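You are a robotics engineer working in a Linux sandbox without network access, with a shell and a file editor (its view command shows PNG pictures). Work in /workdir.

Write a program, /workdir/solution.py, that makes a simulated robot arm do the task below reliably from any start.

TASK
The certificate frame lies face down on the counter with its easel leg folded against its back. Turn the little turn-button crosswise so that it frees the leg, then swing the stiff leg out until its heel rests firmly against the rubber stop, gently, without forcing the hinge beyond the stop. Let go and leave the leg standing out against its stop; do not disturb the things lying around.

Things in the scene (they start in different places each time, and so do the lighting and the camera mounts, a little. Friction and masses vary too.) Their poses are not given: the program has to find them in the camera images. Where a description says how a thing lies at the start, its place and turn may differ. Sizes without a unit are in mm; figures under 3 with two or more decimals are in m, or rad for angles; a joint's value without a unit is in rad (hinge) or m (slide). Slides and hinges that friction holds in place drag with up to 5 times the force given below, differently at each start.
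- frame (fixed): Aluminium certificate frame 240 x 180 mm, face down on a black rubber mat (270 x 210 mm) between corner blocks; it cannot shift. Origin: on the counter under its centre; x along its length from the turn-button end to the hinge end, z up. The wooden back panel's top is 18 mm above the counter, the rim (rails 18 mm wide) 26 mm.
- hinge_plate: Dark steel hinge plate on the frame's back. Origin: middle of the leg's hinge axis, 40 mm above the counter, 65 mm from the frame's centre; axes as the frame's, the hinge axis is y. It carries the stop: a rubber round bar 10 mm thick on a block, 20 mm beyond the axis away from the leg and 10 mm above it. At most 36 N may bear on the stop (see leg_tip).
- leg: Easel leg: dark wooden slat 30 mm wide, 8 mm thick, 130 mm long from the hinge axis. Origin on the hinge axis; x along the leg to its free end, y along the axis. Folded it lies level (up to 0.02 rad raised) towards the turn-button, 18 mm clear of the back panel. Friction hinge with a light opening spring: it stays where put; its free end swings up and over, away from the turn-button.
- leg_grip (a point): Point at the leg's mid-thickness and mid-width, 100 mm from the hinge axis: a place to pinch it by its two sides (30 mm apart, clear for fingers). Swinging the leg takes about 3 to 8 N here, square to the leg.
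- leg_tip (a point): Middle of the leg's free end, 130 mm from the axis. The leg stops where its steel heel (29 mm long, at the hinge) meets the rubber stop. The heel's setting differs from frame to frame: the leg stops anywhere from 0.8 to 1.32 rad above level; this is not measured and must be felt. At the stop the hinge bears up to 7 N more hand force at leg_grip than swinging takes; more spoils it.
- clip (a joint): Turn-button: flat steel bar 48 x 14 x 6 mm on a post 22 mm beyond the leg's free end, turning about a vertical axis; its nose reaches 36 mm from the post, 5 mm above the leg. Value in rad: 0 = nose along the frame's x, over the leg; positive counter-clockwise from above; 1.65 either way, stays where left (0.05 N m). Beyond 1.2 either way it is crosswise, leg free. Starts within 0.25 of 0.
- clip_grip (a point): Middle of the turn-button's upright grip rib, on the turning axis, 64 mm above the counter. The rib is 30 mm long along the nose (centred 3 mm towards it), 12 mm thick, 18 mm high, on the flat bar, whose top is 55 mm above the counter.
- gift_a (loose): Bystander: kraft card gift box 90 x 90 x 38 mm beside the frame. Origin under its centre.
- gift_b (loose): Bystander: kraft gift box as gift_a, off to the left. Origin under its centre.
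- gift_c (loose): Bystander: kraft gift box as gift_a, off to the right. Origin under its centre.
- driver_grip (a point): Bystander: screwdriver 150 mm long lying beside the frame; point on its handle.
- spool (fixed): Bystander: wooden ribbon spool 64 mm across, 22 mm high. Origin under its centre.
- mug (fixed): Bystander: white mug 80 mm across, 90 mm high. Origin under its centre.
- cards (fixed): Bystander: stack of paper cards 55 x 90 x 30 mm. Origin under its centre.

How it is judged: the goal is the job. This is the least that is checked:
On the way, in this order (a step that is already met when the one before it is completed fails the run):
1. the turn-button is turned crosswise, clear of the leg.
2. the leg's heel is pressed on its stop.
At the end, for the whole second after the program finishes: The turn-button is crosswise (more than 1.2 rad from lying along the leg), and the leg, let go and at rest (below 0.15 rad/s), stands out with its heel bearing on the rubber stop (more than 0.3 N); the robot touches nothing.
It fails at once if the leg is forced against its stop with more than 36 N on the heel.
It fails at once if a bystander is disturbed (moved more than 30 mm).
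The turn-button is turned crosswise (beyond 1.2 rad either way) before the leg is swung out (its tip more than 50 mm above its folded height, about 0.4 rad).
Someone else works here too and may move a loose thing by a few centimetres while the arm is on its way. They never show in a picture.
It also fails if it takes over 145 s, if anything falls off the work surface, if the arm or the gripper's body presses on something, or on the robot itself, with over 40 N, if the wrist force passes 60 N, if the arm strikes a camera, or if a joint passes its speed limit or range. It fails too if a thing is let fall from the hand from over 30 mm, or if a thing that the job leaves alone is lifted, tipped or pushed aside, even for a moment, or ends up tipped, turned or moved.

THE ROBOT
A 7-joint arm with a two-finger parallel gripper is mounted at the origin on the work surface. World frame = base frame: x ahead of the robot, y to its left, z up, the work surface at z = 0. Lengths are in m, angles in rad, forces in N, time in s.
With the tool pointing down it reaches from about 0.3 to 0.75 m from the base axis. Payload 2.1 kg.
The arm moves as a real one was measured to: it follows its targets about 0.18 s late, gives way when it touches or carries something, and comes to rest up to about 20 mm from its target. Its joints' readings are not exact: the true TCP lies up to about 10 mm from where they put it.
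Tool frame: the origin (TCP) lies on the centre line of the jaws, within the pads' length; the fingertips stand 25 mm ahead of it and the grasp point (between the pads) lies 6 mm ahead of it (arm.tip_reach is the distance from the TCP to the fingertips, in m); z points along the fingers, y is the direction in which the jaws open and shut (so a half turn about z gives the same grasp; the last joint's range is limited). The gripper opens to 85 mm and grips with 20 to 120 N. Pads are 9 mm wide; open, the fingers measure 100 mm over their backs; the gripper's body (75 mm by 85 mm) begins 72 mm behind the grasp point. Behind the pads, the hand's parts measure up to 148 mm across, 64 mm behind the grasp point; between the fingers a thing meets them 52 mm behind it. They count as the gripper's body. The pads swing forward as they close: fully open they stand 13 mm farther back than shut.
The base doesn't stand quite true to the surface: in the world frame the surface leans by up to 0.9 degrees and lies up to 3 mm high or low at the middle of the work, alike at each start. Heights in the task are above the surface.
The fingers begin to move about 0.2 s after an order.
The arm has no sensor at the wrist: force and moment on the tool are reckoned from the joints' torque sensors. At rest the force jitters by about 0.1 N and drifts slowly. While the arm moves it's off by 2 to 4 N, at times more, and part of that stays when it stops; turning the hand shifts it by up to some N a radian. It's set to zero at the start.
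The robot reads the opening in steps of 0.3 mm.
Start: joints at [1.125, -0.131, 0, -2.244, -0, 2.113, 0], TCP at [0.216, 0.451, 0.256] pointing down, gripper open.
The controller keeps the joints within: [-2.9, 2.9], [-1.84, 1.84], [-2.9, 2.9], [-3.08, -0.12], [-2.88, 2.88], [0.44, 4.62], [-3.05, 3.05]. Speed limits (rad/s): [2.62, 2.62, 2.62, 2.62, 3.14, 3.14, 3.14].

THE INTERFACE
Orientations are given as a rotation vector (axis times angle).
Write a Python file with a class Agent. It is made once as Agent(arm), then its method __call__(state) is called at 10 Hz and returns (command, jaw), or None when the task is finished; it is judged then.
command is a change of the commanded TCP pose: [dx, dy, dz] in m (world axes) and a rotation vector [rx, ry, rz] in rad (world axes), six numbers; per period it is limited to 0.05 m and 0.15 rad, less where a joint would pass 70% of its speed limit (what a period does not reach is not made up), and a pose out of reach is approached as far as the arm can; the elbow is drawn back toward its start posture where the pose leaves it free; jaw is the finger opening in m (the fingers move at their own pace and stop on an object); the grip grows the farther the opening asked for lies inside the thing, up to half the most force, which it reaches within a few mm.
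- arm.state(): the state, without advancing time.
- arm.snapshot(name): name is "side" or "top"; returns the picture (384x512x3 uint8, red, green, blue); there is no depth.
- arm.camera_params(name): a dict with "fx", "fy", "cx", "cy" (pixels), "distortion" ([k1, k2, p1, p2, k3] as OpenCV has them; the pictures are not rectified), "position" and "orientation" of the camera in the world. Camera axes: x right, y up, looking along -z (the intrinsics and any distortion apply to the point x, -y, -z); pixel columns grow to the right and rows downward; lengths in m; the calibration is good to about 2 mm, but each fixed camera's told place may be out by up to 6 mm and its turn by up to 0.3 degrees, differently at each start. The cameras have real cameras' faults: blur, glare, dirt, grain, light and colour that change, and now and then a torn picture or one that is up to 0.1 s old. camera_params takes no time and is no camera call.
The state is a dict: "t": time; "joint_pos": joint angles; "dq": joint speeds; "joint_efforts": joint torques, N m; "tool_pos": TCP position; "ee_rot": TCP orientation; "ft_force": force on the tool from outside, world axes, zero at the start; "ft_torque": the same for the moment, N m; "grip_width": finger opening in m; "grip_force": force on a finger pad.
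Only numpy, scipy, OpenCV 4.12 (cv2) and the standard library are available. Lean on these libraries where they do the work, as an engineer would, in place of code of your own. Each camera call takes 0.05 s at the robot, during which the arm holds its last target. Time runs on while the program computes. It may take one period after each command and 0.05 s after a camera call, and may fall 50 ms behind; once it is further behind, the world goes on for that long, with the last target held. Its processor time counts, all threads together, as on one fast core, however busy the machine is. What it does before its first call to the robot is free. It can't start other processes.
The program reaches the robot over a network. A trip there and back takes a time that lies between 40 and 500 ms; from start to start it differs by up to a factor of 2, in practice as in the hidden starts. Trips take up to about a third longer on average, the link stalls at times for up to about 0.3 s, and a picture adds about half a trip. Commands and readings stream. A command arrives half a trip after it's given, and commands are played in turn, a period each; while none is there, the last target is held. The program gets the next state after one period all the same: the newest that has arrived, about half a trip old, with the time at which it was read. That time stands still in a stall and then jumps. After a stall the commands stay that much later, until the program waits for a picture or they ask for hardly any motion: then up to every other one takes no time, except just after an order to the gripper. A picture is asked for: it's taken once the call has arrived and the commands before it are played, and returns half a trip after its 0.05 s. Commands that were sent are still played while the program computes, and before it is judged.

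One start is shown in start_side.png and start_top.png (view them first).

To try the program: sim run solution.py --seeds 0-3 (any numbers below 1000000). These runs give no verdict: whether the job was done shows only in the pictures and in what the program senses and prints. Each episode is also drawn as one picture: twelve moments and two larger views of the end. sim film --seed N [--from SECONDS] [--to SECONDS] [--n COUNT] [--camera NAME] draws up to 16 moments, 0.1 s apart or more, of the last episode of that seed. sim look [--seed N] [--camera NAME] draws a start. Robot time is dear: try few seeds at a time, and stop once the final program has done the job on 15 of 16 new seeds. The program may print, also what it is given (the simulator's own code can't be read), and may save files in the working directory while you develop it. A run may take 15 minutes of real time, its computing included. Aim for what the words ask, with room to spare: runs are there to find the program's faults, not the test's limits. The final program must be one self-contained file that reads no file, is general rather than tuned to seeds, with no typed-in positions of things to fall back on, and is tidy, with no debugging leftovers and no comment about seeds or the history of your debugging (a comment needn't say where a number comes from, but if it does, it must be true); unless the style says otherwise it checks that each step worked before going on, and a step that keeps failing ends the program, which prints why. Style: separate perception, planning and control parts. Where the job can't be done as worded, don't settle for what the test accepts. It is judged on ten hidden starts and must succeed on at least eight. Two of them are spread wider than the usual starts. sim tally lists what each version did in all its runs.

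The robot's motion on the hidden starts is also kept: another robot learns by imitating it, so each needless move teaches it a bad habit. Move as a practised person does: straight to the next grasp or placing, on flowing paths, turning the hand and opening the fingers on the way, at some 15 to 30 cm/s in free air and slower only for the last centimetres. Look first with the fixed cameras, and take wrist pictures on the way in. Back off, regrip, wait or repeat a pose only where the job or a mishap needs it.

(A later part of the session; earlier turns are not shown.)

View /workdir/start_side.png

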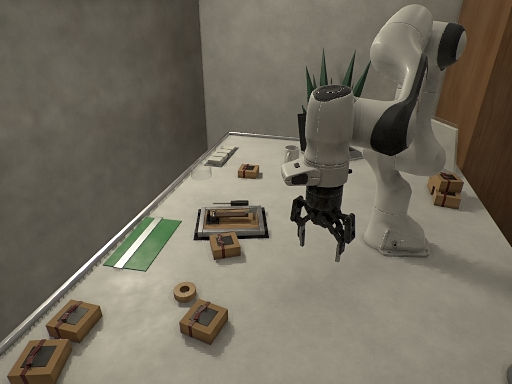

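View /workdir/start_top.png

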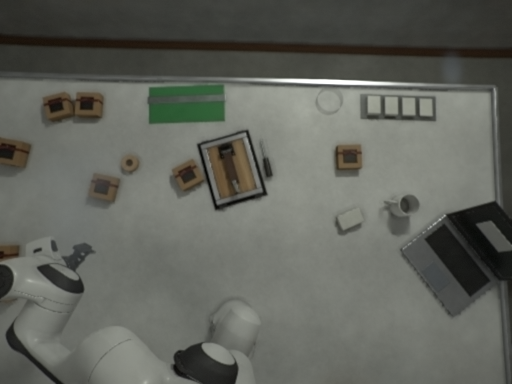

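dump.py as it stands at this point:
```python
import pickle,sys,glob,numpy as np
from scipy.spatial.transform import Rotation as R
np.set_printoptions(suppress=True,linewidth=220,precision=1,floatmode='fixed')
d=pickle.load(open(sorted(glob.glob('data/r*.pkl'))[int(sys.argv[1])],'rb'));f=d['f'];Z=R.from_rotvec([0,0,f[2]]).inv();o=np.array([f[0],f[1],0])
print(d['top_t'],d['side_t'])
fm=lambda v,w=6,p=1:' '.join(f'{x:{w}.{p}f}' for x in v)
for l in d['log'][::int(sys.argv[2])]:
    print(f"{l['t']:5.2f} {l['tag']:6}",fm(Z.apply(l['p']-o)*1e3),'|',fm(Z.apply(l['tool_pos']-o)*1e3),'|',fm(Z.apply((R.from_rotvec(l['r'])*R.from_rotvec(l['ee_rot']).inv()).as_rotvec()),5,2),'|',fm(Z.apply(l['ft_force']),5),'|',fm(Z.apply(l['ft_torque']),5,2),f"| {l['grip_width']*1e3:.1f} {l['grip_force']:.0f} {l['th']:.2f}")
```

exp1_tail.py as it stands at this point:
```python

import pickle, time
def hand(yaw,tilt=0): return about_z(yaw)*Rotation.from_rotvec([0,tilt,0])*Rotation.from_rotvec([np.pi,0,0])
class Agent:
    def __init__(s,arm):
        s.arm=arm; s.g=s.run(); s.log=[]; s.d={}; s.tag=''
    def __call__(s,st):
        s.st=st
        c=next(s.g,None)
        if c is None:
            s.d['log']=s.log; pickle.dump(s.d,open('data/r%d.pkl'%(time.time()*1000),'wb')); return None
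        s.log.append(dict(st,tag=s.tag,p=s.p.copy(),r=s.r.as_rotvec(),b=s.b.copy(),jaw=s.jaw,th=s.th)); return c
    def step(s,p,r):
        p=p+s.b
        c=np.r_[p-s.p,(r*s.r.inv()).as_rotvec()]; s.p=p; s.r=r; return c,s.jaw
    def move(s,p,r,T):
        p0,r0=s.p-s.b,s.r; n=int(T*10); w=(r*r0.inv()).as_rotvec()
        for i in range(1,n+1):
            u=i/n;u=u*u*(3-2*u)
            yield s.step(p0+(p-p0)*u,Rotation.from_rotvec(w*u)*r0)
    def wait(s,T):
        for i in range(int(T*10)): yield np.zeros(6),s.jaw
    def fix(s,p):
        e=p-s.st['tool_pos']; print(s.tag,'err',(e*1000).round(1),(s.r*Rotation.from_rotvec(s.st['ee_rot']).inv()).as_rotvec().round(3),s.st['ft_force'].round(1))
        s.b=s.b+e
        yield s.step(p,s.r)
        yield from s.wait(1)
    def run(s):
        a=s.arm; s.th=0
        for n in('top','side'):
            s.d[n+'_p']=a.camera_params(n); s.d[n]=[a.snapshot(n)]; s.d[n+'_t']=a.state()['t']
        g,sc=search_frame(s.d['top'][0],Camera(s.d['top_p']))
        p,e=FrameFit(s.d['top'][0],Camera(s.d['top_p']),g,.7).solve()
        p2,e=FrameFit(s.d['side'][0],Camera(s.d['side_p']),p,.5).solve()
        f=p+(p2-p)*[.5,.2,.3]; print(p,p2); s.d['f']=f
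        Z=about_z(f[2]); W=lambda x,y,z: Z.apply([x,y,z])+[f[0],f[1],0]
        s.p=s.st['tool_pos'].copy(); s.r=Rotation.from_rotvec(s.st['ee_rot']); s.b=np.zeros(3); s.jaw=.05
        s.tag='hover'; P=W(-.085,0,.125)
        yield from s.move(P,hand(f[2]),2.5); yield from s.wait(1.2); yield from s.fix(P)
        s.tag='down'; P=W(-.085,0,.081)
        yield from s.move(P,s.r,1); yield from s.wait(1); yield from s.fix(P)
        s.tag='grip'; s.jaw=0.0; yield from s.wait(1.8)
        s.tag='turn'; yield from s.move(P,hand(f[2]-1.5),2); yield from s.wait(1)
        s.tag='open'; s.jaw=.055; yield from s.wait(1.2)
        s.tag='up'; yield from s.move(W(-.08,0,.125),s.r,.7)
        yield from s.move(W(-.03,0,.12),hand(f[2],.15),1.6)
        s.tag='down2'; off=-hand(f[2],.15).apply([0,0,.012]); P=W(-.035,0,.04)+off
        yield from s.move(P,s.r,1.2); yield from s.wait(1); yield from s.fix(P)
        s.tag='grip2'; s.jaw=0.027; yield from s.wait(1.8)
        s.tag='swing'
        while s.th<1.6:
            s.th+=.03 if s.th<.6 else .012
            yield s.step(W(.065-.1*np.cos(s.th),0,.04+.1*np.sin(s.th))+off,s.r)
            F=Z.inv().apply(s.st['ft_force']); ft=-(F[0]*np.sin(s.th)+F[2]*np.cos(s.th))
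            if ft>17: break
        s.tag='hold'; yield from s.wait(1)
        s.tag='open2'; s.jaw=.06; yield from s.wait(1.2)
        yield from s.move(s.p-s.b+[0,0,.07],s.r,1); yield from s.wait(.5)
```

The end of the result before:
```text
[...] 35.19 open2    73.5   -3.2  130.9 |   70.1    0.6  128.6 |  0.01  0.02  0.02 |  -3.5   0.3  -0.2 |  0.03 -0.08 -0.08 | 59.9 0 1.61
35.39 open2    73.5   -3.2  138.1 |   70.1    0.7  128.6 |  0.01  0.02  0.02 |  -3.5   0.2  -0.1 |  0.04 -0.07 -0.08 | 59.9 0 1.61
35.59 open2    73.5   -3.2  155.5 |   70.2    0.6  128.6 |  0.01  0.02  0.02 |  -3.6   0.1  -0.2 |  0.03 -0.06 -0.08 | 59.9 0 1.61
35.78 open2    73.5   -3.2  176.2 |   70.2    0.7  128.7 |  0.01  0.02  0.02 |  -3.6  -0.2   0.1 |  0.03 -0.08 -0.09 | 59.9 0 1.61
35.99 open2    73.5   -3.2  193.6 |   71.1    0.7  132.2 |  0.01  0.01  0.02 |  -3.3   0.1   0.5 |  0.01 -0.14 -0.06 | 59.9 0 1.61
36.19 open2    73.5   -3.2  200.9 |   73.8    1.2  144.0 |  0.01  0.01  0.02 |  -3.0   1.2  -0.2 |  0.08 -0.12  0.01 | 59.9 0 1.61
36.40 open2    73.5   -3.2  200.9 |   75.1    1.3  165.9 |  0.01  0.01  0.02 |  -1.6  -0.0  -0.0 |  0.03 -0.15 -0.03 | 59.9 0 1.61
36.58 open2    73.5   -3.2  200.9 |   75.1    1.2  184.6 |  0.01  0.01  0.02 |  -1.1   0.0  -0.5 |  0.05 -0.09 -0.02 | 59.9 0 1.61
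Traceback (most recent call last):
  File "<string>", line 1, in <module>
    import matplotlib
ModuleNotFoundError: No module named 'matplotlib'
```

```bash
cd /workdir; cat > exp2_tail.py <<'E'

# ---------------------------------------------------------------------------
# Planning
# ---------------------------------------------------------------------------
PERIOD = 0.1
POST_X, HINGE, GRIP_RADIUS = -0.087, np.array([0.065, 0.0, 0.040]), 0.100
TIP_REACH = 0.025

def hand_rotation(turn=0.0, tilt=0.0):
    return Rotation.from_euler("ZYX", [turn, tilt, np.pi])

def timed_path(points, start_rot, end_rot, turn_span=(0.0, 0.8), speed=0.28, landing=0.04):
    u = np.linspace(0, 1, 200)
    curve = BPoly(np.asarray(points)[:, None, :], [0, 1])(u)
    steps = np.linalg.norm(np.diff(curve, axis=0), axis=1)
    left = np.cumsum(steps[::-1])[::-1]
    share = np.clip((u - turn_span[0]) / (turn_span[1] - turn_span[0]), 0, 1)
    turn = (end_rot * start_rot.inv()).as_rotvec()
    times = np.maximum(steps / np.minimum(speed, landing + 2.5 * left), np.diff(share) * np.linalg.norm(turn) / 1.3)
    times = np.r_[0, np.cumsum(times + 1e-6)]
    ticks = np.arange(-0.3, times[-1] + 0.4, PERIOD)
    window = np.array([1, 2, 2, 1]) / 6
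    track = np.column_stack([np.convolve(np.interp(ticks, times, c), window, "valid") for c in (*curve.T, share)])
    return [(row[:3], Rotation.from_rotvec(row[3] * turn) * start_rot) for row in track[1:]]

import pickle, time
from scipy.interpolate import BPoly
class Agent:
    def __init__(s,arm):
        s.arm=arm; s.g=s.run(); s.log=[]; s.d={}; s.tag='';s.fn='data/r%d.pkl'%(time.time()*1000)
    def __call__(s,st):
        s.st=st
        if hasattr(s,'Z'): s.read()
        c=next(s.g,None)
        if c is None or (s.tag in('feel','hold') and len(s.log)%5==0):
            s.d['log']=s.log; pickle.dump(s.d,open(s.fn,'wb'))
        if c is None: return None
        s.log.append(dict(st,tag=s.tag,p=s.Z.apply(s.p)+s.o,r=(s.Z*s.r).as_rotvec(),b=s.b.copy(),jaw=s.jaw,th=s.th)); return c
    def read(s):
        s.pos=s.Z.inv().apply(s.st['tool_pos']-s.o); s.rot=s.Z.inv()*Rotation.from_rotvec(s.st['ee_rot']); s.F=s.Z.inv().apply(s.st['ft_force'])
    def step(s,p,r,trim=False):
        if trim and len(s.hist)>9:
            v=(s.hist[-4][0]-s.hist[-9][0])/.5
            e=s.hist[-6][1]-s.pos-s.b
            n=np.linalg.norm(v)
            if n>.003: e=e-v*(v@e)/n**2
            if n<.12: s.b=np.clip(s.b+.25*e,-.02,.02)
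        s.goal=p
        c=np.r_[s.Z.apply(p+s.b-s.p),s.Z.apply((r*s.r.inv()).as_rotvec())]; s.p=p+s.b; s.r=r; s.hist.append((p,s.p)); return c,s.jaw
    def follow(s,path,trim=False):
        for p,r in path: yield s.step(p,r,trim)
    def wait(s,T,trim=False):
        for i in range(round(T*10)): yield s.step(s.goal,s.r,trim)
    def close(s,w,T):
        for j in np.linspace(s.jaw,w,round(T*10)+1)[1:]:
            s.jaw=j; yield s.step(s.goal,s.r)
    def run(s):
        a=s.arm; s.th=0
        for n in('top','side'):
            s.d[n+'_p']=a.camera_params(n); s.d[n]=[a.snapshot(n)]; s.d[n+'_t']=a.state()['t']
        g,sc=search_frame(s.d['top'][0],Camera(s.d['top_p']))
        p,e=FrameFit(s.d['top'][0],Camera(s.d['top_p']),g,.7).solve()
        p2,e=FrameFit(s.d['side'][0],Camera(s.d['side_p']),p,.5).solve()
        f=p+(p2-p)*[.5,.2,.3]; print(p,p2); s.d['f']=f
        s.Z=about_z(f[2]); s.o=np.array([f[0],f[1],0]); s.read()
        s.p=s.pos.copy(); s.r=s.rot; s.b=np.zeros(3); s.jaw=.065; s.hist=[]
        up=np.array([0,0,1.])
        s.tag='go'; P=np.array([POST_X+.003,0,.083])
        yield from s.follow(timed_path([s.p,P+.17*up,P+.14*up,P+.08*up,P],s.r,hand_rotation(),(0,.55)),True)
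        yield from s.wait(.4,True)
        s.tag='grip'; yield from s.close(0,.6); yield from s.wait(.8)
        y=s.pos[1]; P=np.array([P[0],y,P[2]]); s.b[1]=0
        s.tag='turn'; yield from s.follow(timed_path([P,P],s.r,hand_rotation(-1.52),(0,1))); yield from s.wait(.6)
        s.tag='open'; s.jaw=.07; yield from s.wait(.4)
        tilt=.15; Rl=hand_rotation(0,tilt); off=-Rl.apply([0,0,.012])+[0,y,0]
        G=HINGE+[-.1,0,0]+off
        s.tag='over'; yield from s.follow(timed_path([P,P+.06*up,G+.11*up,G+.08*up,G],s.r,Rl,(.1,.6)),True)
        yield from s.wait(.6,True)
        s.tag='touch'; F0=s.F[2]
        while s.F[2]-F0<3.5 and s.goal[2]>.015: yield s.step(s.goal-.001*up,s.r)
        print('touch z',s.pos, s.goal)
        dz=s.pos[2]+.016-G[2]; G=G+dz*up; off=off+dz*up
        yield from s.follow(timed_path([s.goal,G],s.r,s.r)); yield from s.wait(.8,True)
        s.tag='grip2'; yield from s.close(.028,.6); yield from s.wait(.9)
        off[1]=s.pos[1]; s.b[1]=0
        s.tag='swing'; tr=[]
        while s.th<1.7:
            s.th+=.03 if s.th<.65 else .006
            if s.th>.65: s.tag='feel'
            yield s.step(HINGE+.1*np.array([-np.cos(s.th),0,np.sin(s.th)])+off,s.r)
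            q=s.pos-off-HINGE; tr.append((s.st['t'],np.arctan2(q[2],-q[0])))
            if s.th>.75 and tr[-1][0]-tr[-5][0]>.25 and (tr[-1][1]-tr[-5][1])/(tr[-1][0]-tr[-5][0])<.015 and tr[-1][1]>.5: break
        s.tag='hold'; yield from s.wait(1)
        s.tag='open2'; s.jaw=.07; yield from s.wait(.6)
        yield from s.follow(timed_path([s.goal,s.goal+.07*up],s.r,s.r)); yield from s.wait(.5)
E
cat perc.py exp2_tail.py > exp2.py; sim run exp2.py --seeds 1 --film; python3 dump.py -1 2
```

```text
seed 1: ran (36.05 s, 1.09 s of it while the program computed)
  peaks (forces smoothed over 0.04 s; joint_speed as a share of its limit): {'wrist_N': 13.23, 'joint_speed': 0.44}
  printed:
    [ 0.56007568  0.07287062 -0.03071074] [ 0.56319042  0.06384682 -0.03039558]
    touch z [-0.03343811 -0.00752941  0.04369593] [-0.03320674 -0.0082749   0.03386525]
seed 1 drawn, picture: /workdir/pics/film_4_1.png
1 run
0.35 0.8917
 0.00 go     -354.9  365.2  253.5 | -357.7  369.0  253.5 |  0.00 -0.00 -0.01 |   0.0   0.0   0.0 |  0.00 -0.01  0.00 | 85.3 0 0.00
 2.20 go     -332.6  335.2  253.3 | -357.6  369.0  253.5 |  0.00 -0.00 -0.05 |  -0.1  -0.0   0.2 |  0.02 -0.01  0.01 | 85.3 0 0.00
 2.40 go     -299.3  290.3  252.7 | -357.6  369.0  253.5 |  0.00 -0.00 -0.12 |  -0.3   0.1   0.3 |  0.01 -0.01  0.01 | 85.3 0 0.00
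 2.60 go     -265.9  245.3  251.5 | -355.0  367.2  252.9 |  0.00 -0.00 -0.20 |  -1.1   1.8  -0.8 |  0.06  0.11  0.08 | 74.5 0 0.00
 2.80 go     -232.6  200.4  249.5 | -333.1  346.0  248.4 |  0.01 -0.01 -0.24 |  -0.6   3.3  -1.0 |  0.13  0.09  0.14 | 65.1 0 0.00
 3.00 go     -199.3  155.5  246.2 | -295.2  302.0  247.9 |  0.01 -0.01 -0.27 |  -0.0   0.6  -0.7 |  0.01  0.00  0.02 | 65.1 0 0.00
 3.19 go     -166.1  110.7  240.6 | -261.4  255.0  249.1 |  0.01 -0.02 -0.33 |  -0.2   0.0  -0.3 |  0.01 -0.01  0.05 | 65.1 0 0.00
 3.39 go     -133.7   67.0  230.3 | -230.1  207.7  248.1 |  0.01 -0.02 -0.43 |  -0.5   0.1   0.5 |  0.04 -0.04  0.05 | 65.1 0 0.00
 3.59 go     -107.1   31.1  212.8 | -198.3  161.8  244.9 |  0.01 -0.02 -0.56 |   0.6   1.4  -1.2 |  0.05 -0.01  0.08 | 65.1 0 0.00
 3.80 go      -90.8    9.1  180.6 | -168.0  115.4  241.9 | -0.00 -0.02 -0.59 |  -1.0   2.2  -0.7 |  0.06  0.08  0.21 | 65.1 0 0.00
 3.99 go      -84.7    0.9  139.4 | -140.8   71.3  235.0 | -0.01 -0.01 -0.45 |  -2.4  -0.3  -0.1 | -0.03  0.09  0.04 | 65.1 0 0.00
 4.19 go      -84.0    0.1  110.7 | -117.1   31.7  216.7 | -0.00  0.00 -0.23 |  -1.5  -1.3  -0.0 | -0.05  0.05 -0.06 | 65.1 0 0.00
 4.39 go      -84.0    0.0   93.2 |  -99.6    8.9  188.2 |  0.00  0.01 -0.08 |  -2.8  -0.2  -0.1 |  0.00  0.11 -0.03 | 65.1 0 0.00
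 4.59 go      -84.0    0.0   84.5 |  -88.1    0.4  149.2 |  0.01  0.00 -0.02 |  -2.9   0.3   0.3 |  0.02 -0.01 -0.03 | 65.1 0 0.00
 4.78 go      -84.0    0.0   83.0 |  -85.7   -1.1  116.0 |  0.02 -0.00 -0.00 |  -2.0   1.1  -0.2 |  0.06 -0.03  0.03 | 65.1 0 0.00
 5.00 go      -83.3    0.1   83.0 |  -85.6   -0.1   94.9 |  0.02 -0.01  0.01 |  -2.9  -0.7   0.0 |  0.05  0.02 -0.12 | 65.1 0 0.00
 5.16 go      -83.0    0.1   83.0 |  -85.4   -0.1   87.3 |  0.02 -0.01  0.01 |  -2.1   1.5   1.6 |  0.06 -0.14  0.08 | 65.1 0 0.00
 5.38 grip    -83.0    0.1   83.0 |  -85.2   -0.3   84.2 |  0.02 -0.01  0.01 |  -2.2   2.0   1.8 |  0.07 -0.10  0.11 | 65.1 0 0.00
 5.58 grip    -83.0    0.1   83.0 |  -85.1   -0.0   84.1 |  0.02 -0.01  0.01 |  -2.3   1.5   1.8 |  0.05 -0.12  0.07 | 65.1 0 0.00
 5.79 grip    -83.0    0.1   83.0 |  -85.1    0.2   83.9 |  0.01 -0.01  0.01 |  -2.7   1.2   1.8 |  0.03 -0.12  0.03 | 65.1 0 0.00
 5.99 grip    -83.0    0.1   83.0 |  -85.2    0.5   83.7 |  0.01 -0.01  0.01 |  -3.6   1.3   1.7 |  0.05 -0.10  0.01 | 48.3 0 0.00
 6.20 grip    -83.0    0.1   83.0 |  -84.9   -1.9   83.8 |  0.01 -0.01  0.01 | -10.1  -7.6  10.6 | -3.15  1.78 -0.00 | 25.4 6 0.00
 6.40 grip    -83.0    0.1   83.0 |  -84.1   -8.4   84.1 |  0.01 -0.01  0.02 |  -8.6  -0.1   6.6 |  0.09  1.39 -0.08 | 9.7 62 0.00
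 6.60 grip    -83.0    0.1   83.0 |  -84.1   -8.3   84.1 |  0.01 -0.01  0.02 |  -6.7  -3.6   7.0 | -1.35  1.18 -0.01 | 9.7 62 0.00
 6.79 turn    -83.0   -8.3   83.0 |  -84.1   -8.3   84.1 |  0.01 -0.01 -0.06 |  -6.5  -3.9   7.2 | -1.48  1.15 -0.00 | 9.7 62 0.00
 6.98 turn    -83.0   -8.3   83.0 |  -84.0   -8.3   84.1 |  0.01 -0.01 -0.30 |  -6.5  -3.7   7.1 | -1.50  1.13  0.03 | 9.7 62 0.00
 7.20 turn    -83.0   -8.3   83.0 |  -84.0   -8.6   84.1 |  0.01 -0.01 -0.56 |  -7.2  -0.6   6.9 | -0.49  1.33 -0.01 | 9.7 61 0.00
 7.40 turn    -83.0   -8.3   83.0 |  -84.0   -8.7   84.1 |  0.00 -0.01 -0.77 |  -6.4   0.2   6.7 | -0.08  1.25  0.11 | 9.7 60 0.00
 7.57 turn    -83.0   -8.3   83.0 |  -84.0   -8.6   84.1 |  0.00 -0.01 -0.87 |  -6.5   1.5   6.1 |  0.24  1.06  0.11 | 9.7 60 0.00
 7.77 turn    -83.0   -8.3   83.0 |  -84.0   -8.5   84.1 |  0.00 -0.01 -0.87 |  -4.0   2.3   5.5 |  0.50  0.43  0.08 | 9.7 61 0.00
 8.00 turn    -83.0   -8.3   83.0 |  -83.9   -8.3   84.1 |  0.01 -0.01 -0.72 |  -2.5   1.8   1.7 |  0.51 -0.07  0.03 | 9.7 61 0.00
 8.19 turn    -83.0   -8.3   83.0 |  -83.8   -8.2   84.1 |  0.01 -0.01 -0.49 |  -2.6   3.5  -1.2 |  0.62 -0.35 -0.04 | 9.7 62 0.00
 8.40 turn    -83.0   -8.3   83.0 |  -83.7   -8.0   84.2 |  0.01 -0.01 -0.23 |  -3.7   4.4  -1.0 |  0.80 -0.39 -0.23 | 9.7 62 0.00
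 8.58 turn    -83.0   -8.3   83.0 |  -83.6   -8.1   84.2 |  0.01 -0.01 -0.08 |  -3.8   3.7  -1.5 |  0.60 -0.51 -0.26 | 9.7 62 0.00
 8.80 open    -83.0   -8.3   83.0 |  -83.6   -8.1   84.2 |  0.01 -0.01 -0.03 |  -4.0   4.8  -1.2 |  0.65 -0.49 -0.30 | 9.7 62 0.00
 9.00 open    -83.0   -8.3   83.0 |  -83.6   -8.0   84.2 |  0.01 -0.01 -0.03 |  -4.2   4.6  -0.7 |  0.61 -0.49 -0.33 | 9.7 62 0.00
 9.16 over    -82.6   -8.3   86.6 |  -83.6   -8.0   84.1 |  0.01 -0.01 -0.02 |  -4.0   3.9  -0.6 |  0.46 -0.50 -0.31 | 9.7 62 0.00
 9.39 over    -78.8   -8.5  106.6 |  -83.6   -7.8   83.9 |  0.02  0.00  0.09 |  -4.0   4.4   0.2 |  0.12 -0.00 -0.43 | 15.7 0 0.00
 9.60 over    -72.5   -8.7  122.1 |  -83.9   -7.6   83.5 |  0.03  0.02  0.33 |  -3.7   4.1   0.6 |  0.08  0.00 -0.38 | 47.0 0 0.00
 9.78 over    -65.3   -8.8  131.1 |  -83.9   -7.6   83.4 |  0.05  0.04  0.59 |  -4.0   3.8   0.5 |  0.05  0.02 -0.41 | 69.9 0 0.00
 9.97 over    -58.6   -9.6  136.4 |  -81.8   -5.8   89.6 |  0.07  0.06  0.80 |  -4.1   3.1  -2.7 |  0.28 -0.03 -0.37 | 69.9 0 0.00
10.19 over    -52.4   -9.4  137.9 |  -74.6   -8.6  111.7 |  0.08  0.08  0.83 |  -1.8   4.1   0.5 |  0.13 -0.08 -0.14 | 69.9 0 0.00
10.38 over    -45.9   -8.0  133.7 |  -68.6  -11.3  125.1 |  0.08  0.08  0.83 |  -3.8   2.9   0.7 |  0.05 -0.04 -0.26 | 69.9 0 0.00
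10.59 over    -37.7   -6.9  111.3 |  -64.5  -12.2  135.4 |  0.07  0.08  0.70 |  -2.7   1.6  -0.5 |  0.11 -0.05 -0.12 | 69.9 0 0.00
10.79 over    -34.3   -6.5   82.1 |  -59.5  -11.7  139.1 |  0.05  0.06  0.46 |  -2.5   1.1   1.3 | -0.00 -0.14 -0.07 | 69.9 0 0.00
10.96 over    -32.3   -6.6   64.9 |  -54.3   -9.4  136.9 |  0.03  0.04  0.25 |  -2.9   1.0   0.3 |  0.08 -0.05 -0.07 | 69.9 0 0.00
11.18 over    -30.1   -7.6   55.5 |  -47.5   -6.0  120.7 |  0.01  0.02  0.07 |  -1.9   1.1   1.8 |  0.04 -0.23  0.02 | 69.9 0 0.00
11.38 over    -30.1   -7.6   53.2 |  -44.1   -5.2   92.9 |  0.01  0.00  0.03 |  -0.4   1.4   0.2 |  0.08 -0.24  0.07 | 69.9 0 0.00
11.57 over    -27.3   -8.5   53.4 |  -42.3   -5.2   67.5 |  0.01 -0.01  0.02 |  -1.3   0.7  -1.1 |  0.08 -0.16  0.02 | 69.9 0 0.00
11.80 over    -25.8   -9.1   53.4 |  -39.5   -6.0   55.4 |  0.01 -0.01  0.02 |  -2.7   0.1  -1.3 |  0.06 -0.07 -0.06 | 69.9 0 0.00
11.98 over    -25.3   -9.3   53.4 |  -38.3   -6.5   53.4 |  0.01 -0.01  0.02 |  -2.1  -0.7  -0.5 |  0.02 -0.13 -0.11 | 69.9 0 0.00
12.20 touch   -25.3   -9.3   51.4 |  -35.5   -6.7   54.4 |  0.01 -0.00  0.02 |  -1.9  -0.1  -0.5 |  0.03 -0.13 -0.08 | 69.9 0 0.00
12.40 touch   -25.3   -9.3   49.4 |  -33.3   -7.3   54.6 |  0.01  0.00  0.02 |  -2.4  -0.5   0.6 |  0.00 -0.17 -0.08 | 69.9 0 0.00
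12.59 touch   -25.3   -9.3   47.4 |  -32.5   -7.6   54.2 |  0.01  0.00  0.02 |  -2.6   0.6   1.7 | -0.00 -0.24 -0.04 | 69.9 0 0.00
12.80 touch   -25.3   -9.3   45.4 |  -32.9   -7.5   52.9 |  0.01 -0.00  0.02 |  -3.3   0.7   1.6 |  0.02 -0.20 -0.05 | 69.9 0 0.00
12.96 touch   -25.3   -9.3   43.4 |  -33.4   -7.5   51.5 |  0.01 -0.00  0.02 |  -2.2   0.8   1.2 |  0.03 -0.23  0.00 | 69.9 0 0.00
13.19 touch   -25.3   -9.3   41.4 |  -33.6   -7.6   49.2 |  0.01 -0.01  0.02 |  -2.9  -0.1   1.1 | -0.00 -0.22 -0.09 | 69.9 0 0.00
13.39 touch   -25.3   -9.3   39.4 |  -33.6   -7.6   47.1 |  0.01 -0.01  0.02 |  -1.9   0.5   1.7 |  0.00 -0.29 -0.02 | 69.9 0 0.00
13.60 touch   -25.3   -9.3   37.4 |  -33.5   -7.5   45.1 |  0.01 -0.01  0.02 |  -1.5   0.7   1.6 |  0.02 -0.29  0.01 | 69.9 0 0.00
13.80 touch   -25.3   -9.3   35.4 |  -33.4   -7.5   43.7 |  0.01 -0.01  0.02 |  -3.1   1.0   3.3 | -0.00  0.44  0.08 | 69.9 1 0.00
14.00 touch   -25.3   -9.3   41.2 |  -33.4   -7.5   43.7 |  0.01 -0.01  0.02 |  -3.4   1.2   3.5 |  0.01  0.47  0.10 | 69.9 2 0.00
14.16 touch   -25.3   -9.3   54.1 |  -33.5   -7.5   43.6 |  0.01 -0.01  0.02 |  -3.5   1.2   4.4 |  0.00  0.51  0.09 | 69.9 2 0.00
14.40 touch   -25.3   -9.3   60.6 |  -33.5   -7.5   43.6 |  0.01 -0.01  0.02 |  -3.6   1.2   5.1 |  0.00  0.55  0.09 | 69.9 2 0.00
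14.60 touch   -25.3   -9.5   61.2 |  -33.3   -7.5   43.7 |  0.01 -0.01  0.02 |  -4.6   1.1   3.8 | -0.06  0.81  0.11 | 69.9 2 0.00
14.78 touch   -26.0   -9.9   61.2 |  -30.7   -7.1   45.4 |  0.01 -0.00  0.02 |  -2.0   0.7  -0.1 |  0.06 -0.15  0.00 | 69.9 0 0.00
15.00 touch   -28.8  -10.5   61.2 |  -25.3   -6.0   51.4 |  0.00  0.01  0.02 |  -2.2   0.1  -0.0 |  0.04 -0.13 -0.05 | 69.9 0 0.00
15.20 touch   -31.0  -11.0   61.2 |  -24.8   -6.1   54.1 |  0.00  0.01  0.02 |  -2.5  -0.5   0.2 |  0.01 -0.11 -0.11 | 69.9 0 0.00
15.38 grip2   -31.7  -11.2   62.6 |  -24.7   -6.4   54.1 |  0.00  0.01  0.02 |  -2.4  -0.5  -0.1 |  0.02 -0.11 -0.10 | 69.9 0 0.00
15.53 grip2   -31.7  -11.2   62.6 |  -24.8   -6.6   54.1 |  0.00  0.01  0.02 |  -2.5  -0.4  -0.3 |  0.02 -0.10 -0.09 | 69.9 0 0.00
15.80 grip2   -31.7  -11.2   62.6 |  -25.0   -6.9   54.1 |  0.00  0.01  0.02 |  -2.8  -0.3  -0.7 |  0.03 -0.07 -0.10 | 69.9 0 0.00
15.99 grip2   -31.7  -11.2   62.6 |  -25.1   -7.0   55.0 |  0.00  0.01  0.02 |  -3.6  -0.5  -0.7 |  0.03 -0.04 -0.12 | 67.5 0 0.00
16.18 grip2   -31.7  -11.2   62.6 |  -25.0   -6.9   55.5 |  0.00  0.01  0.02 |  -3.7  -0.6  -0.2 |  0.01 -0.07 -0.15 | 54.5 0 0.00
16.37 grip2   -31.7  -11.2   62.6 |  -25.1   -6.9   55.5 |  0.00  0.01  0.02 |  -3.8  -0.8  -0.1 |  0.01 -0.06 -0.16 | 42.1 0 0.00
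16.59 grip2   -31.7  -11.2   62.6 |  -25.2  -10.3   56.8 |  0.01  0.01  0.02 |  -0.7  -1.1  -2.4 | -0.88 -0.94  0.17 | 28.6 29 0.00
16.80 grip2   -31.7  -11.2   62.6 |  -25.2  -10.5   56.8 |  0.01  0.01  0.02 |  -1.5   0.3  -1.1 | -0.24 -0.76  0.11 | 28.6 29 0.00
16.98 swing   -31.5  -10.5   68.6 |  -25.2  -10.6   56.8 |  0.01  0.01  0.02 |  -1.4   0.3  -1.3 | -0.25 -0.76  0.10 | 28.6 29 0.06
17.20 swing   -31.0  -10.5   74.6 |  -25.2  -10.6   56.8 |  0.01  0.01  0.02 |  -1.4   0.2  -1.1 | -0.25 -0.77  0.11 | 28.6 29 0.12
17.39 swing   -30.1  -10.5   80.5 |  -25.2  -10.5   56.8 |  0.01  0.01  0.02 |  -1.4   0.3  -1.1 | -0.25 -0.76  0.11 | 28.6 29 0.18
17.59 swing   -28.8  -10.5   86.4 |  -25.2  -10.6   56.9 |  0.01  0.01  0.02 |  -1.2   0.4  -3.2 | -0.25 -0.89  0.12 | 28.6 29 0.24
17.78 swing   -27.2  -10.5   92.2 |  -25.1  -10.5   58.1 |  0.01  0.01  0.02 |  -1.6   1.2  -4.1 | -0.33 -0.76  0.21 | 28.6 29 0.30
17.99 swing   -25.3  -10.5   97.8 |  -25.0  -10.5   62.3 |  0.01  0.01  0.02 |  -1.4  -0.3  -5.6 | -0.52 -0.88  0.15 | 28.6 29 0.36
18.20 swing   -23.0  -10.5  103.4 |  -24.7  -10.6   67.0 |  0.01  0.01  0.02 |   1.0  -1.9  -6.1 | -0.62 -1.16  0.06 | 28.6 29 0.42
18.40 swing   -20.4  -10.5  108.8 |  -24.3  -10.6   71.2 |  0.01  0.01  0.02 |   0.6  -1.9  -6.9 | -0.60 -1.14  0.05 | 28.6 28 0.48
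18.56 swing   -17.5  -10.5  114.0 |  -23.7  -10.7   74.9 |  0.01  0.01  0.02 |  -0.4  -1.9  -8.1 | -0.52 -0.92  0.06 | 28.6 28 0.54
18.79 swing   -14.2  -10.5  119.1 |  -22.4  -10.8   80.7 |  0.01  0.01  0.02 |   0.4  -2.1  -9.1 | -0.53 -0.79  0.09 | 28.6 28 0.60
18.99 feel    -10.7  -10.5  123.9 |  -21.1  -10.9   85.6 |  0.01  0.00  0.02 |   0.4  -3.2  -7.8 | -0.57 -0.84  0.00 | 28.6 28 0.66
19.18 feel    -10.0  -10.5  124.9 |  -19.6  -10.9   90.1 |  0.01  0.00  0.02 |  -1.1  -2.7  -7.8 | -0.62 -0.68  0.05 | 28.6 28 0.67
19.39 feel     -9.2  -10.5  125.8 |  -17.7  -11.0   94.9 |  0.01 -0.00  0.02 |   0.4  -2.4  -9.3 | -0.56 -0.50  0.12 | 28.6 28 0.68
19.60 feel     -8.4  -10.5  126.7 |  -15.7  -11.1   99.4 |  0.01 -0.01  0.02 |  -1.7  -2.6  -8.2 | -0.60 -0.32  0.07 | 28.6 28 0.70
19.80 feel     -7.7  -10.5  127.6 |  -14.6  -11.2  101.8 |  0.01 -0.01  0.02 |  -2.8  -3.0  -8.1 | -0.63 -0.21  0.04 | 28.6 29 0.71
19.98 feel     -6.9  -10.5  128.5 |  -14.1  -11.2  102.8 |  0.01 -0.01  0.02 |  -2.9  -3.3  -8.5 | -0.66 -0.21  0.02 | 28.6 29 0.72
20.20 feel     -6.1  -10.5  129.4 |  -13.6  -11.2  103.7 |  0.01 -0.01  0.02 |  -3.1  -2.7  -8.2 | -0.64 -0.16  0.05 | 28.6 29 0.73
20.40 feel     -5.3  -10.5  130.3 |  -13.1  -11.2  104.6 |  0.01 -0.01  0.02 |  -3.2  -2.7  -9.1 | -0.61 -0.07  0.08 | 28.6 29 0.74
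20.59 feel     -4.5  -10.5  131.2 |  -12.6  -11.3  105.5 |  0.01 -0.01  0.02 |  -2.4  -3.3  -8.5 | -0.67 -0.16  0.05 | 28.6 29 0.76
20.79 feel     -3.6  -10.5  132.1 |  -12.0  -11.3  106.5 |  0.01 -0.01  0.02 |  -3.1  -3.7  -7.5 | -0.70 -0.18 -0.02 | 28.6 29 0.77
20.99 feel     -2.8  -10.5  132.9 |  -11.5  -11.3  107.4 |  0.01 -0.01  0.02 |  -2.7  -3.5  -8.0 | -0.67 -0.13  0.03 | 28.6 29 0.78
21.18 feel     -1.9  -10.5  133.8 |  -11.0  -11.3  108.3 |  0.01 -0.01  0.02 |  -2.0  -3.8  -8.3 | -0.65 -0.12 -0.02 | 28.6 29 0.79
21.38 feel     -1.1  -10.5  134.6 |  -10.4  -11.4  109.2 |  0.01 -0.01  0.02 |  -2.6  -3.4  -8.2 | -0.68 -0.16  0.04 | 28.6 29 0.80
21.58 feel     -0.2  -10.5  135.4 |   -9.8  -11.4  110.2 |  0.01 -0.01  0.02 |  -2.1  -2.8  -7.9 | -0.67 -0.20  0.10 | 28.6 29 0.82
21.78 feel      0.7  -10.5  136.3 |   -9.2  -11.4  111.2 |  0.01 -0.01  0.02 |  -2.2  -2.4  -8.0 | -0.61 -0.19  0.11 | 28.6 29 0.83
21.98 feel      1.6  -10.5  137.1 |   -8.6  -11.4  112.1 |  0.01 -0.01  0.02 |  -3.3  -2.6  -8.6 | -0.63 -0.11  0.06 | 28.6 29 0.84
22.19 feel      2.5  -10.5  137.9 |   -7.9  -11.5  113.1 |  0.01 -0.01  0.02 |  -2.9  -2.3  -8.4 | -0.62 -0.13  0.09 | 28.6 29 0.85
22.39 feel      3.4  -10.5  138.6 |   -7.2  -11.4  114.2 |  0.01 -0.01  0.02 |  -2.5  -2.1  -7.8 | -0.62 -0.23  0.12 | 28.6 29 0.86
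22.60 feel      4.3  -10.5  139.4 |   -6.5  -11.5  115.2 |  0.01 -0.01  0.02 |  -3.2  -1.6  -7.8 | -0.63 -0.22  0.14 | 28.6 29 0.88
22.80 feel      5.2  -10.5  140.2 |   -5.8  -11.5  116.2 |  0.01 -0.01  0.02 |  -2.7  -1.5  -8.0 | -0.63 -0.28  0.17 | 28.6 29 0.89
22.99 feel      6.1  -10.5  140.9 |   -5.2  -11.5  117.1 |  0.01 -0.01  0.02 |  -2.6  -1.1  -7.8 | -0.61 -0.30  0.19 | 28.6 29 0.90
23.20 feel      7.1  -10.5  141.7 |   -4.4  -11.6  118.1 |  0.01 -0.01  0.02 |  -2.4  -0.3  -7.7 | -0.58 -0.35  0.25 | 28.6 29 0.91
23.39 feel      8.0  -10.5  142.4 |   -3.7  -11.6  119.0 |  0.01 -0.01  0.02 |  -2.3  -1.1  -7.9 | -0.61 -0.33  0.19 | 28.6 29 0.92
23.60 feel      9.0  -10.5  143.1 |   -3.0  -11.6  120.0 |  0.01 -0.01  0.02 |  -2.1  -0.5  -8.6 | -0.58 -0.34  0.25 | 28.6 29 0.94
23.76 feel     10.0  -10.5  143.8 |   -2.3  -11.6  120.8 |  0.01 -0.01  0.02 |  -1.5  -0.7  -9.1 | -0.52 -0.42  0.20 | 28.6 29 0.95
23.97 feel     10.9  -10.5  144.5 |   -1.6  -11.6  121.7 |  0.01 -0.01  0.02 |  -1.2  -0.6  -9.6 | -0.52 -0.40  0.21 | 28.6 29 0.96
24.20 feel     11.9  -10.5  145.2 |   -0.9  -11.6  122.6 |  0.01 -0.01  0.02 |  -2.2  -0.9  -9.5 | -0.53 -0.32  0.18 | 28.6 29 0.97
24.39 feel     12.9  -10.5  145.9 |   -0.4  -11.7  123.0 |  0.01 -0.01  0.02 |  -2.9  -0.7  -9.5 | -0.55 -0.24  0.22 | 28.6 29 0.98
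24.57 feel     13.9  -10.5  146.5 |    0.3  -11.7  123.8 |  0.01 -0.01  0.02 |  -2.8  -0.8  -9.7 | -0.53 -0.22  0.21 | 28.6 29 1.00
24.80 feel     14.9  -10.5  147.2 |    0.9  -11.7  124.5 |  0.01 -0.01  0.02 |  -3.0  -0.6  -9.4 | -0.52 -0.19  0.20 | 28.6 29 1.01
24.99 feel     16.0  -10.5  147.8 |    1.4  -11.7  125.0 |  0.01 -0.01  0.02 |  -3.1  -0.9  -9.3 | -0.55 -0.06  0.18 | 28.6 29 1.02
25.20 feel     17.0  -10.5  148.4 |    2.2  -11.8  125.8 |  0.01 -0.01  0.02 |  -2.6  -0.8  -8.9 | -0.55 -0.14  0.22 | 28.6 29 1.03
25.40 feel     18.0  -10.5  149.0 |    2.8  -11.8  126.5 |  0.01 -0.01  0.02 |  -3.0  -0.8  -9.0 | -0.56 -0.07  0.21 | 28.6 29 1.04
25.60 feel     19.1  -10.5  149.6 |    3.3  -11.8  127.0 |  0.01 -0.01  0.02 |  -3.0  -0.6  -8.8 | -0.57 -0.02  0.24 | 28.6 29 1.06
25.78 feel     20.1  -10.5  150.2 |    4.0  -11.8  127.6 |  0.01 -0.02  0.02 |  -2.6  -0.5  -8.9 | -0.57  0.02  0.27 | 28.6 29 1.07
25.98 feel     21.2  -10.5  150.8 |    4.7  -11.9  128.3 |  0.01 -0.02  0.02 |  -2.5  -0.7  -9.1 | -0.58  0.03  0.27 | 28.6 29 1.08
26.18 feel     22.2  -10.5  151.4 |    5.3  -11.9  128.9 |  0.01 -0.02  0.02 |  -3.4  -0.9  -9.6 | -0.56  0.18  0.22 | 28.6 29 1.09
26.40 feel     23.3  -10.5  151.9 |    6.0  -11.8  129.6 |  0.01 -0.02  0.02 |  -3.2  -1.1  -9.7 | -0.54  0.25  0.20 | 28.6 29 1.10
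26.60 feel     24.4  -10.5  152.4 |    6.7  -11.9  130.2 |  0.01 -0.02  0.02 |  -3.6  -1.5  -9.8 | -0.60  0.30  0.20 | 28.6 30 1.12
26.79 feel     25.5  -10.5  153.0 |    7.3  -11.9  130.8 |  0.01 -0.02  0.02 |  -3.8  -2.0  -9.1 | -0.63  0.31  0.17 | 28.6 30 1.13
26.99 feel     26.5  -10.5  153.5 |    8.0  -11.9  131.4 |  0.01 -0.02  0.02 |  -4.2  -1.8  -9.6 | -0.61  0.40  0.16 | 28.6 30 1.14
27.19 feel     27.6  -10.5  154.0 |    8.7  -11.9  132.0 |  0.01 -0.02  0.02 |  -4.3  -2.4  -9.3 | -0.59  0.46  0.10 | 28.6 30 1.15
27.36 feel     28.7  -10.5  154.4 |    9.2  -11.9  132.4 |  0.01 -0.02  0.02 |  -4.6  -2.3  -9.7 | -0.62  0.52  0.15 | 28.6 30 1.16
27.59 feel     29.8  -10.5  154.9 |   10.0  -12.0  133.1 |  0.01 -0.02  0.02 |  -5.2  -2.4  -9.6 | -0.63  0.58  0.14 | 28.6 30 1.18
27.80 feel     31.0  -10.5  155.4 |   10.7  -12.0  133.6 |  0.01 -0.02  0.02 |  -5.2  -1.9  -8.8 | -0.64  0.57  0.18 | 28.6 30 1.19
27.99 feel     32.1  -10.5  155.8 |   11.4  -12.0  134.2 |  0.01 -0.03  0.02 |  -5.3  -1.2  -8.9 | -0.55  0.67  0.19 | 28.6 30 1.20
28.20 feel     33.2  -10.5  156.2 |   11.9  -12.1  134.6 |  0.01 -0.03  0.02 |  -4.8  -1.4  -8.5 | -0.56  0.68  0.20 | 28.6 30 1.21
28.35 feel     34.3  -10.5  156.7 |   12.3  -12.1  134.9 |  0.01 -0.03  0.02 |  -4.8  -1.9  -8.8 | -0.57  0.75  0.17 | 28.6 30 1.22
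28.59 feel     35.4  -10.5  157.1 |   12.7  -12.1  135.2 |  0.01 -0.03  0.02 |  -5.4  -2.2  -8.7 | -0.58  0.84  0.16 | 28.6 30 1.24
28.80 feel     36.6  -10.5  157.4 |   13.1  -12.1  135.5 |  0.01 -0.03  0.02 |  -5.8  -2.4  -9.2 | -0.63  0.97  0.18 | 28.6 30 1.25
28.98 feel     37.7  -10.5  157.8 |   13.5  -12.1  135.8 |  0.01 -0.03  0.02 |  -5.8  -1.8  -9.7 | -0.53  1.07  0.18 | 28.6 30 1.26
29.20 feel     38.9  -10.5  158.2 |   13.8  -12.1  136.0 |  0.01 -0.04  0.02 |  -5.8  -1.3  -9.5 | -0.51  1.15  0.23 | 28.6 30 1.27
29.40 feel     40.0  -10.5  158.5 |   14.1  -12.1  136.2 |  0.01 -0.04  0.02 |  -7.0  -1.3  -9.7 | -0.51  1.27  0.22 | 28.6 30 1.28
29.60 feel     41.2  -10.5  158.9 |   14.4  -12.2  136.4 |  0.01 -0.04  0.02 |  -7.1  -1.3  -8.6 | -0.58  1.32  0.29 | 28.6 30 1.30
29.80 feel     42.3  -10.5  159.2 |   14.7  -12.1  136.6 |  0.01 -0.04  0.02 |  -7.7  -1.8  -9.2 | -0.58  1.42  0.24 | 28.6 30 1.31
30.00 feel     43.5  -10.5  159.5 |   15.0  -12.1  136.8 |  0.01 -0.04  0.02 |  -8.1  -1.6  -9.2 | -0.57  1.51  0.24 | 28.6 30 1.32
30.18 feel     44.6  -10.5  159.8 |   15.2  -12.2  136.9 |  0.01 -0.05  0.02 |  -9.0  -1.6  -9.2 | -0.57  1.59  0.23 | 28.6 30 1.33
30.39 feel     45.8  -10.5  160.0 |   15.5  -12.2  137.1 |  0.01 -0.05  0.02 |  -9.4  -0.9  -8.9 | -0.53  1.70  0.29 | 28.6 30 1.34
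30.58 feel     47.0  -10.5  160.3 |   15.7  -12.3  137.2 |  0.01 -0.05  0.02 |  -9.1  -0.6  -8.8 | -0.51  1.80  0.31 | 28.6 30 1.36
30.80 feel     48.2  -10.5  160.6 |   16.1  -12.2  137.5 |  0.01 -0.05  0.02 |  -9.5  -0.4  -8.8 | -0.44  1.88  0.27 | 28.6 30 1.37
31.00 feel     49.3  -10.5  160.8 |   16.3  -12.2  137.7 |  0.01 -0.06  0.02 |  -9.7  -0.7  -8.7 | -0.47  1.97  0.27 | 28.6 30 1.38
31.20 feel     50.5  -10.5  161.0 |   16.6  -12.3  137.8 |  0.01 -0.06  0.02 | -10.5  -0.5  -8.7 | -0.46  2.10  0.25 | 28.6 30 1.39
31.39 hold     50.5  -10.5  161.0 |   16.8  -12.3  137.9 |  0.01 -0.06  0.02 | -11.0  -1.3  -8.7 | -0.49  2.19  0.21 | 28.6 30 1.39
31.59 hold     50.5  -10.5  161.0 |   17.1  -12.3  138.1 |  0.01 -0.06  0.02 | -12.0  -1.5  -8.4 | -0.50  2.30  0.17 | 28.6 30 1.39
31.80 hold     50.5  -10.5  161.0 |   17.3  -12.3  138.2 |  0.01 -0.06  0.02 | -12.8  -1.2  -8.7 | -0.47  2.45  0.18 | 28.6 30 1.39
31.99 hold     50.5  -10.5  161.0 |   17.4  -12.3  138.3 |  0.01 -0.07  0.02 | -13.0  -1.2  -8.4 | -0.45  2.45  0.20 | 28.6 30 1.39
32.19 hold     50.5  -10.5  161.0 |   17.4  -12.3  138.3 |  0.01 -0.07  0.02 | -12.9  -1.3  -8.5 | -0.46  2.45  0.19 | 28.6 30 1.39
32.40 open2    50.5  -10.5  161.0 |   17.4  -12.4  138.2 |  0.01 -0.07  0.02 | -13.0  -1.3  -8.5 | -0.46  2.45  0.19 | 28.6 30 1.39
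32.58 open2    50.5  -10.5  161.0 |   17.4  -12.3  138.3 |  0.01 -0.07  0.02 | -13.1  -1.1  -8.3 | -0.46  2.46  0.19 | 28.6 30 1.39
32.79 open2    50.5  -10.5  161.0 |   17.4  -12.3  138.3 |  0.01 -0.07  0.02 | -13.2  -1.2  -8.5 | -0.46  2.46  0.20 | 28.6 30 1.39
33.00 open2    50.5  -10.5  173.0 |   33.7  -10.2  149.4 |  0.01 -0.03  0.02 |  -3.1   0.2  -0.2 |  0.06 -0.08 -0.08 | 49.4 0 1.39
33.20 open2    50.5  -10.5  199.7 |   45.9   -8.6  160.8 |  0.00  0.00  0.02 |  -2.5   0.5   1.1 |  0.05 -0.19 -0.03 | 69.9 0 1.39
33.40 open2    50.5  -10.5  218.4 |   45.9   -8.6  160.6 |  0.00  0.00  0.02 |  -2.8   0.2   0.3 |  0.02 -0.16 -0.05 | 69.9 0 1.39
33.60 open2    50.5  -10.5  228.6 |   48.8   -8.2  164.3 |  0.00  0.01  0.02 |  -3.9   0.5  -1.1 |  0.05 -0.06 -0.06 | 69.9 0 1.39
33.80 open2    50.5  -10.5  231.0 |   51.9   -7.6  184.1 |  0.00  0.01  0.02 |  -2.5   0.7  -0.4 |  0.05 -0.11 -0.02 | 69.9 0 1.39
34.00 open2    50.5  -10.5  231.0 |   52.3   -7.3  209.1 | -0.00  0.01  0.02 |  -0.3  -0.9   0.1 | -0.01 -0.16 -0.08 | 69.9 0 1.39
34.19 open2    50.5  -10.5  231.0 |   52.1   -7.1  222.0 | -0.00  0.01  0.02 |  -2.2   1.0   0.3 |  0.06 -0.11  0.03 | 69.9 0 1.39
```

View /workdir/pics/film_4_1.png

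```bash
cd /workdir; sim film --seed 1 --from 28 --to 36 --n 4 --camera side; python3 -c "
import cv2,glob
for f in glob.glob('pics/*'):print(f,cv2.imread(f).shape)"
```

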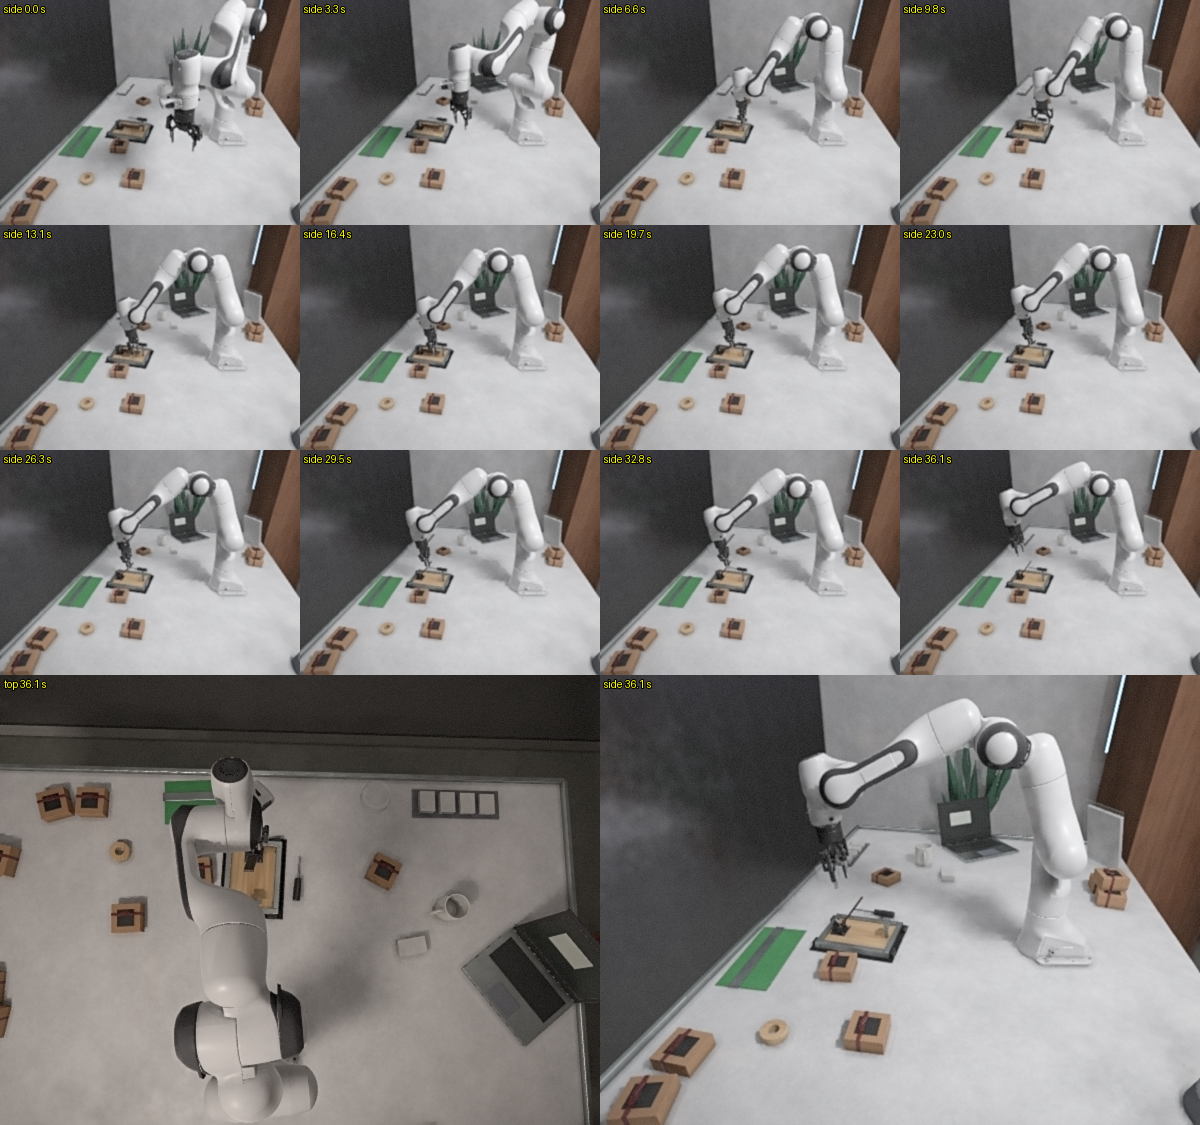

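```text
picture: /workdir/pics/part_0_1.png
pics/film_3_1.png (1125, 1200, 3)
pics/film_4_1.png (1125, 1200, 3)
pics/part_0_1.png (900, 1200, 3)
pics/look_1.png (384, 512, 3)
pics/look_2.png (384, 512, 3)
```

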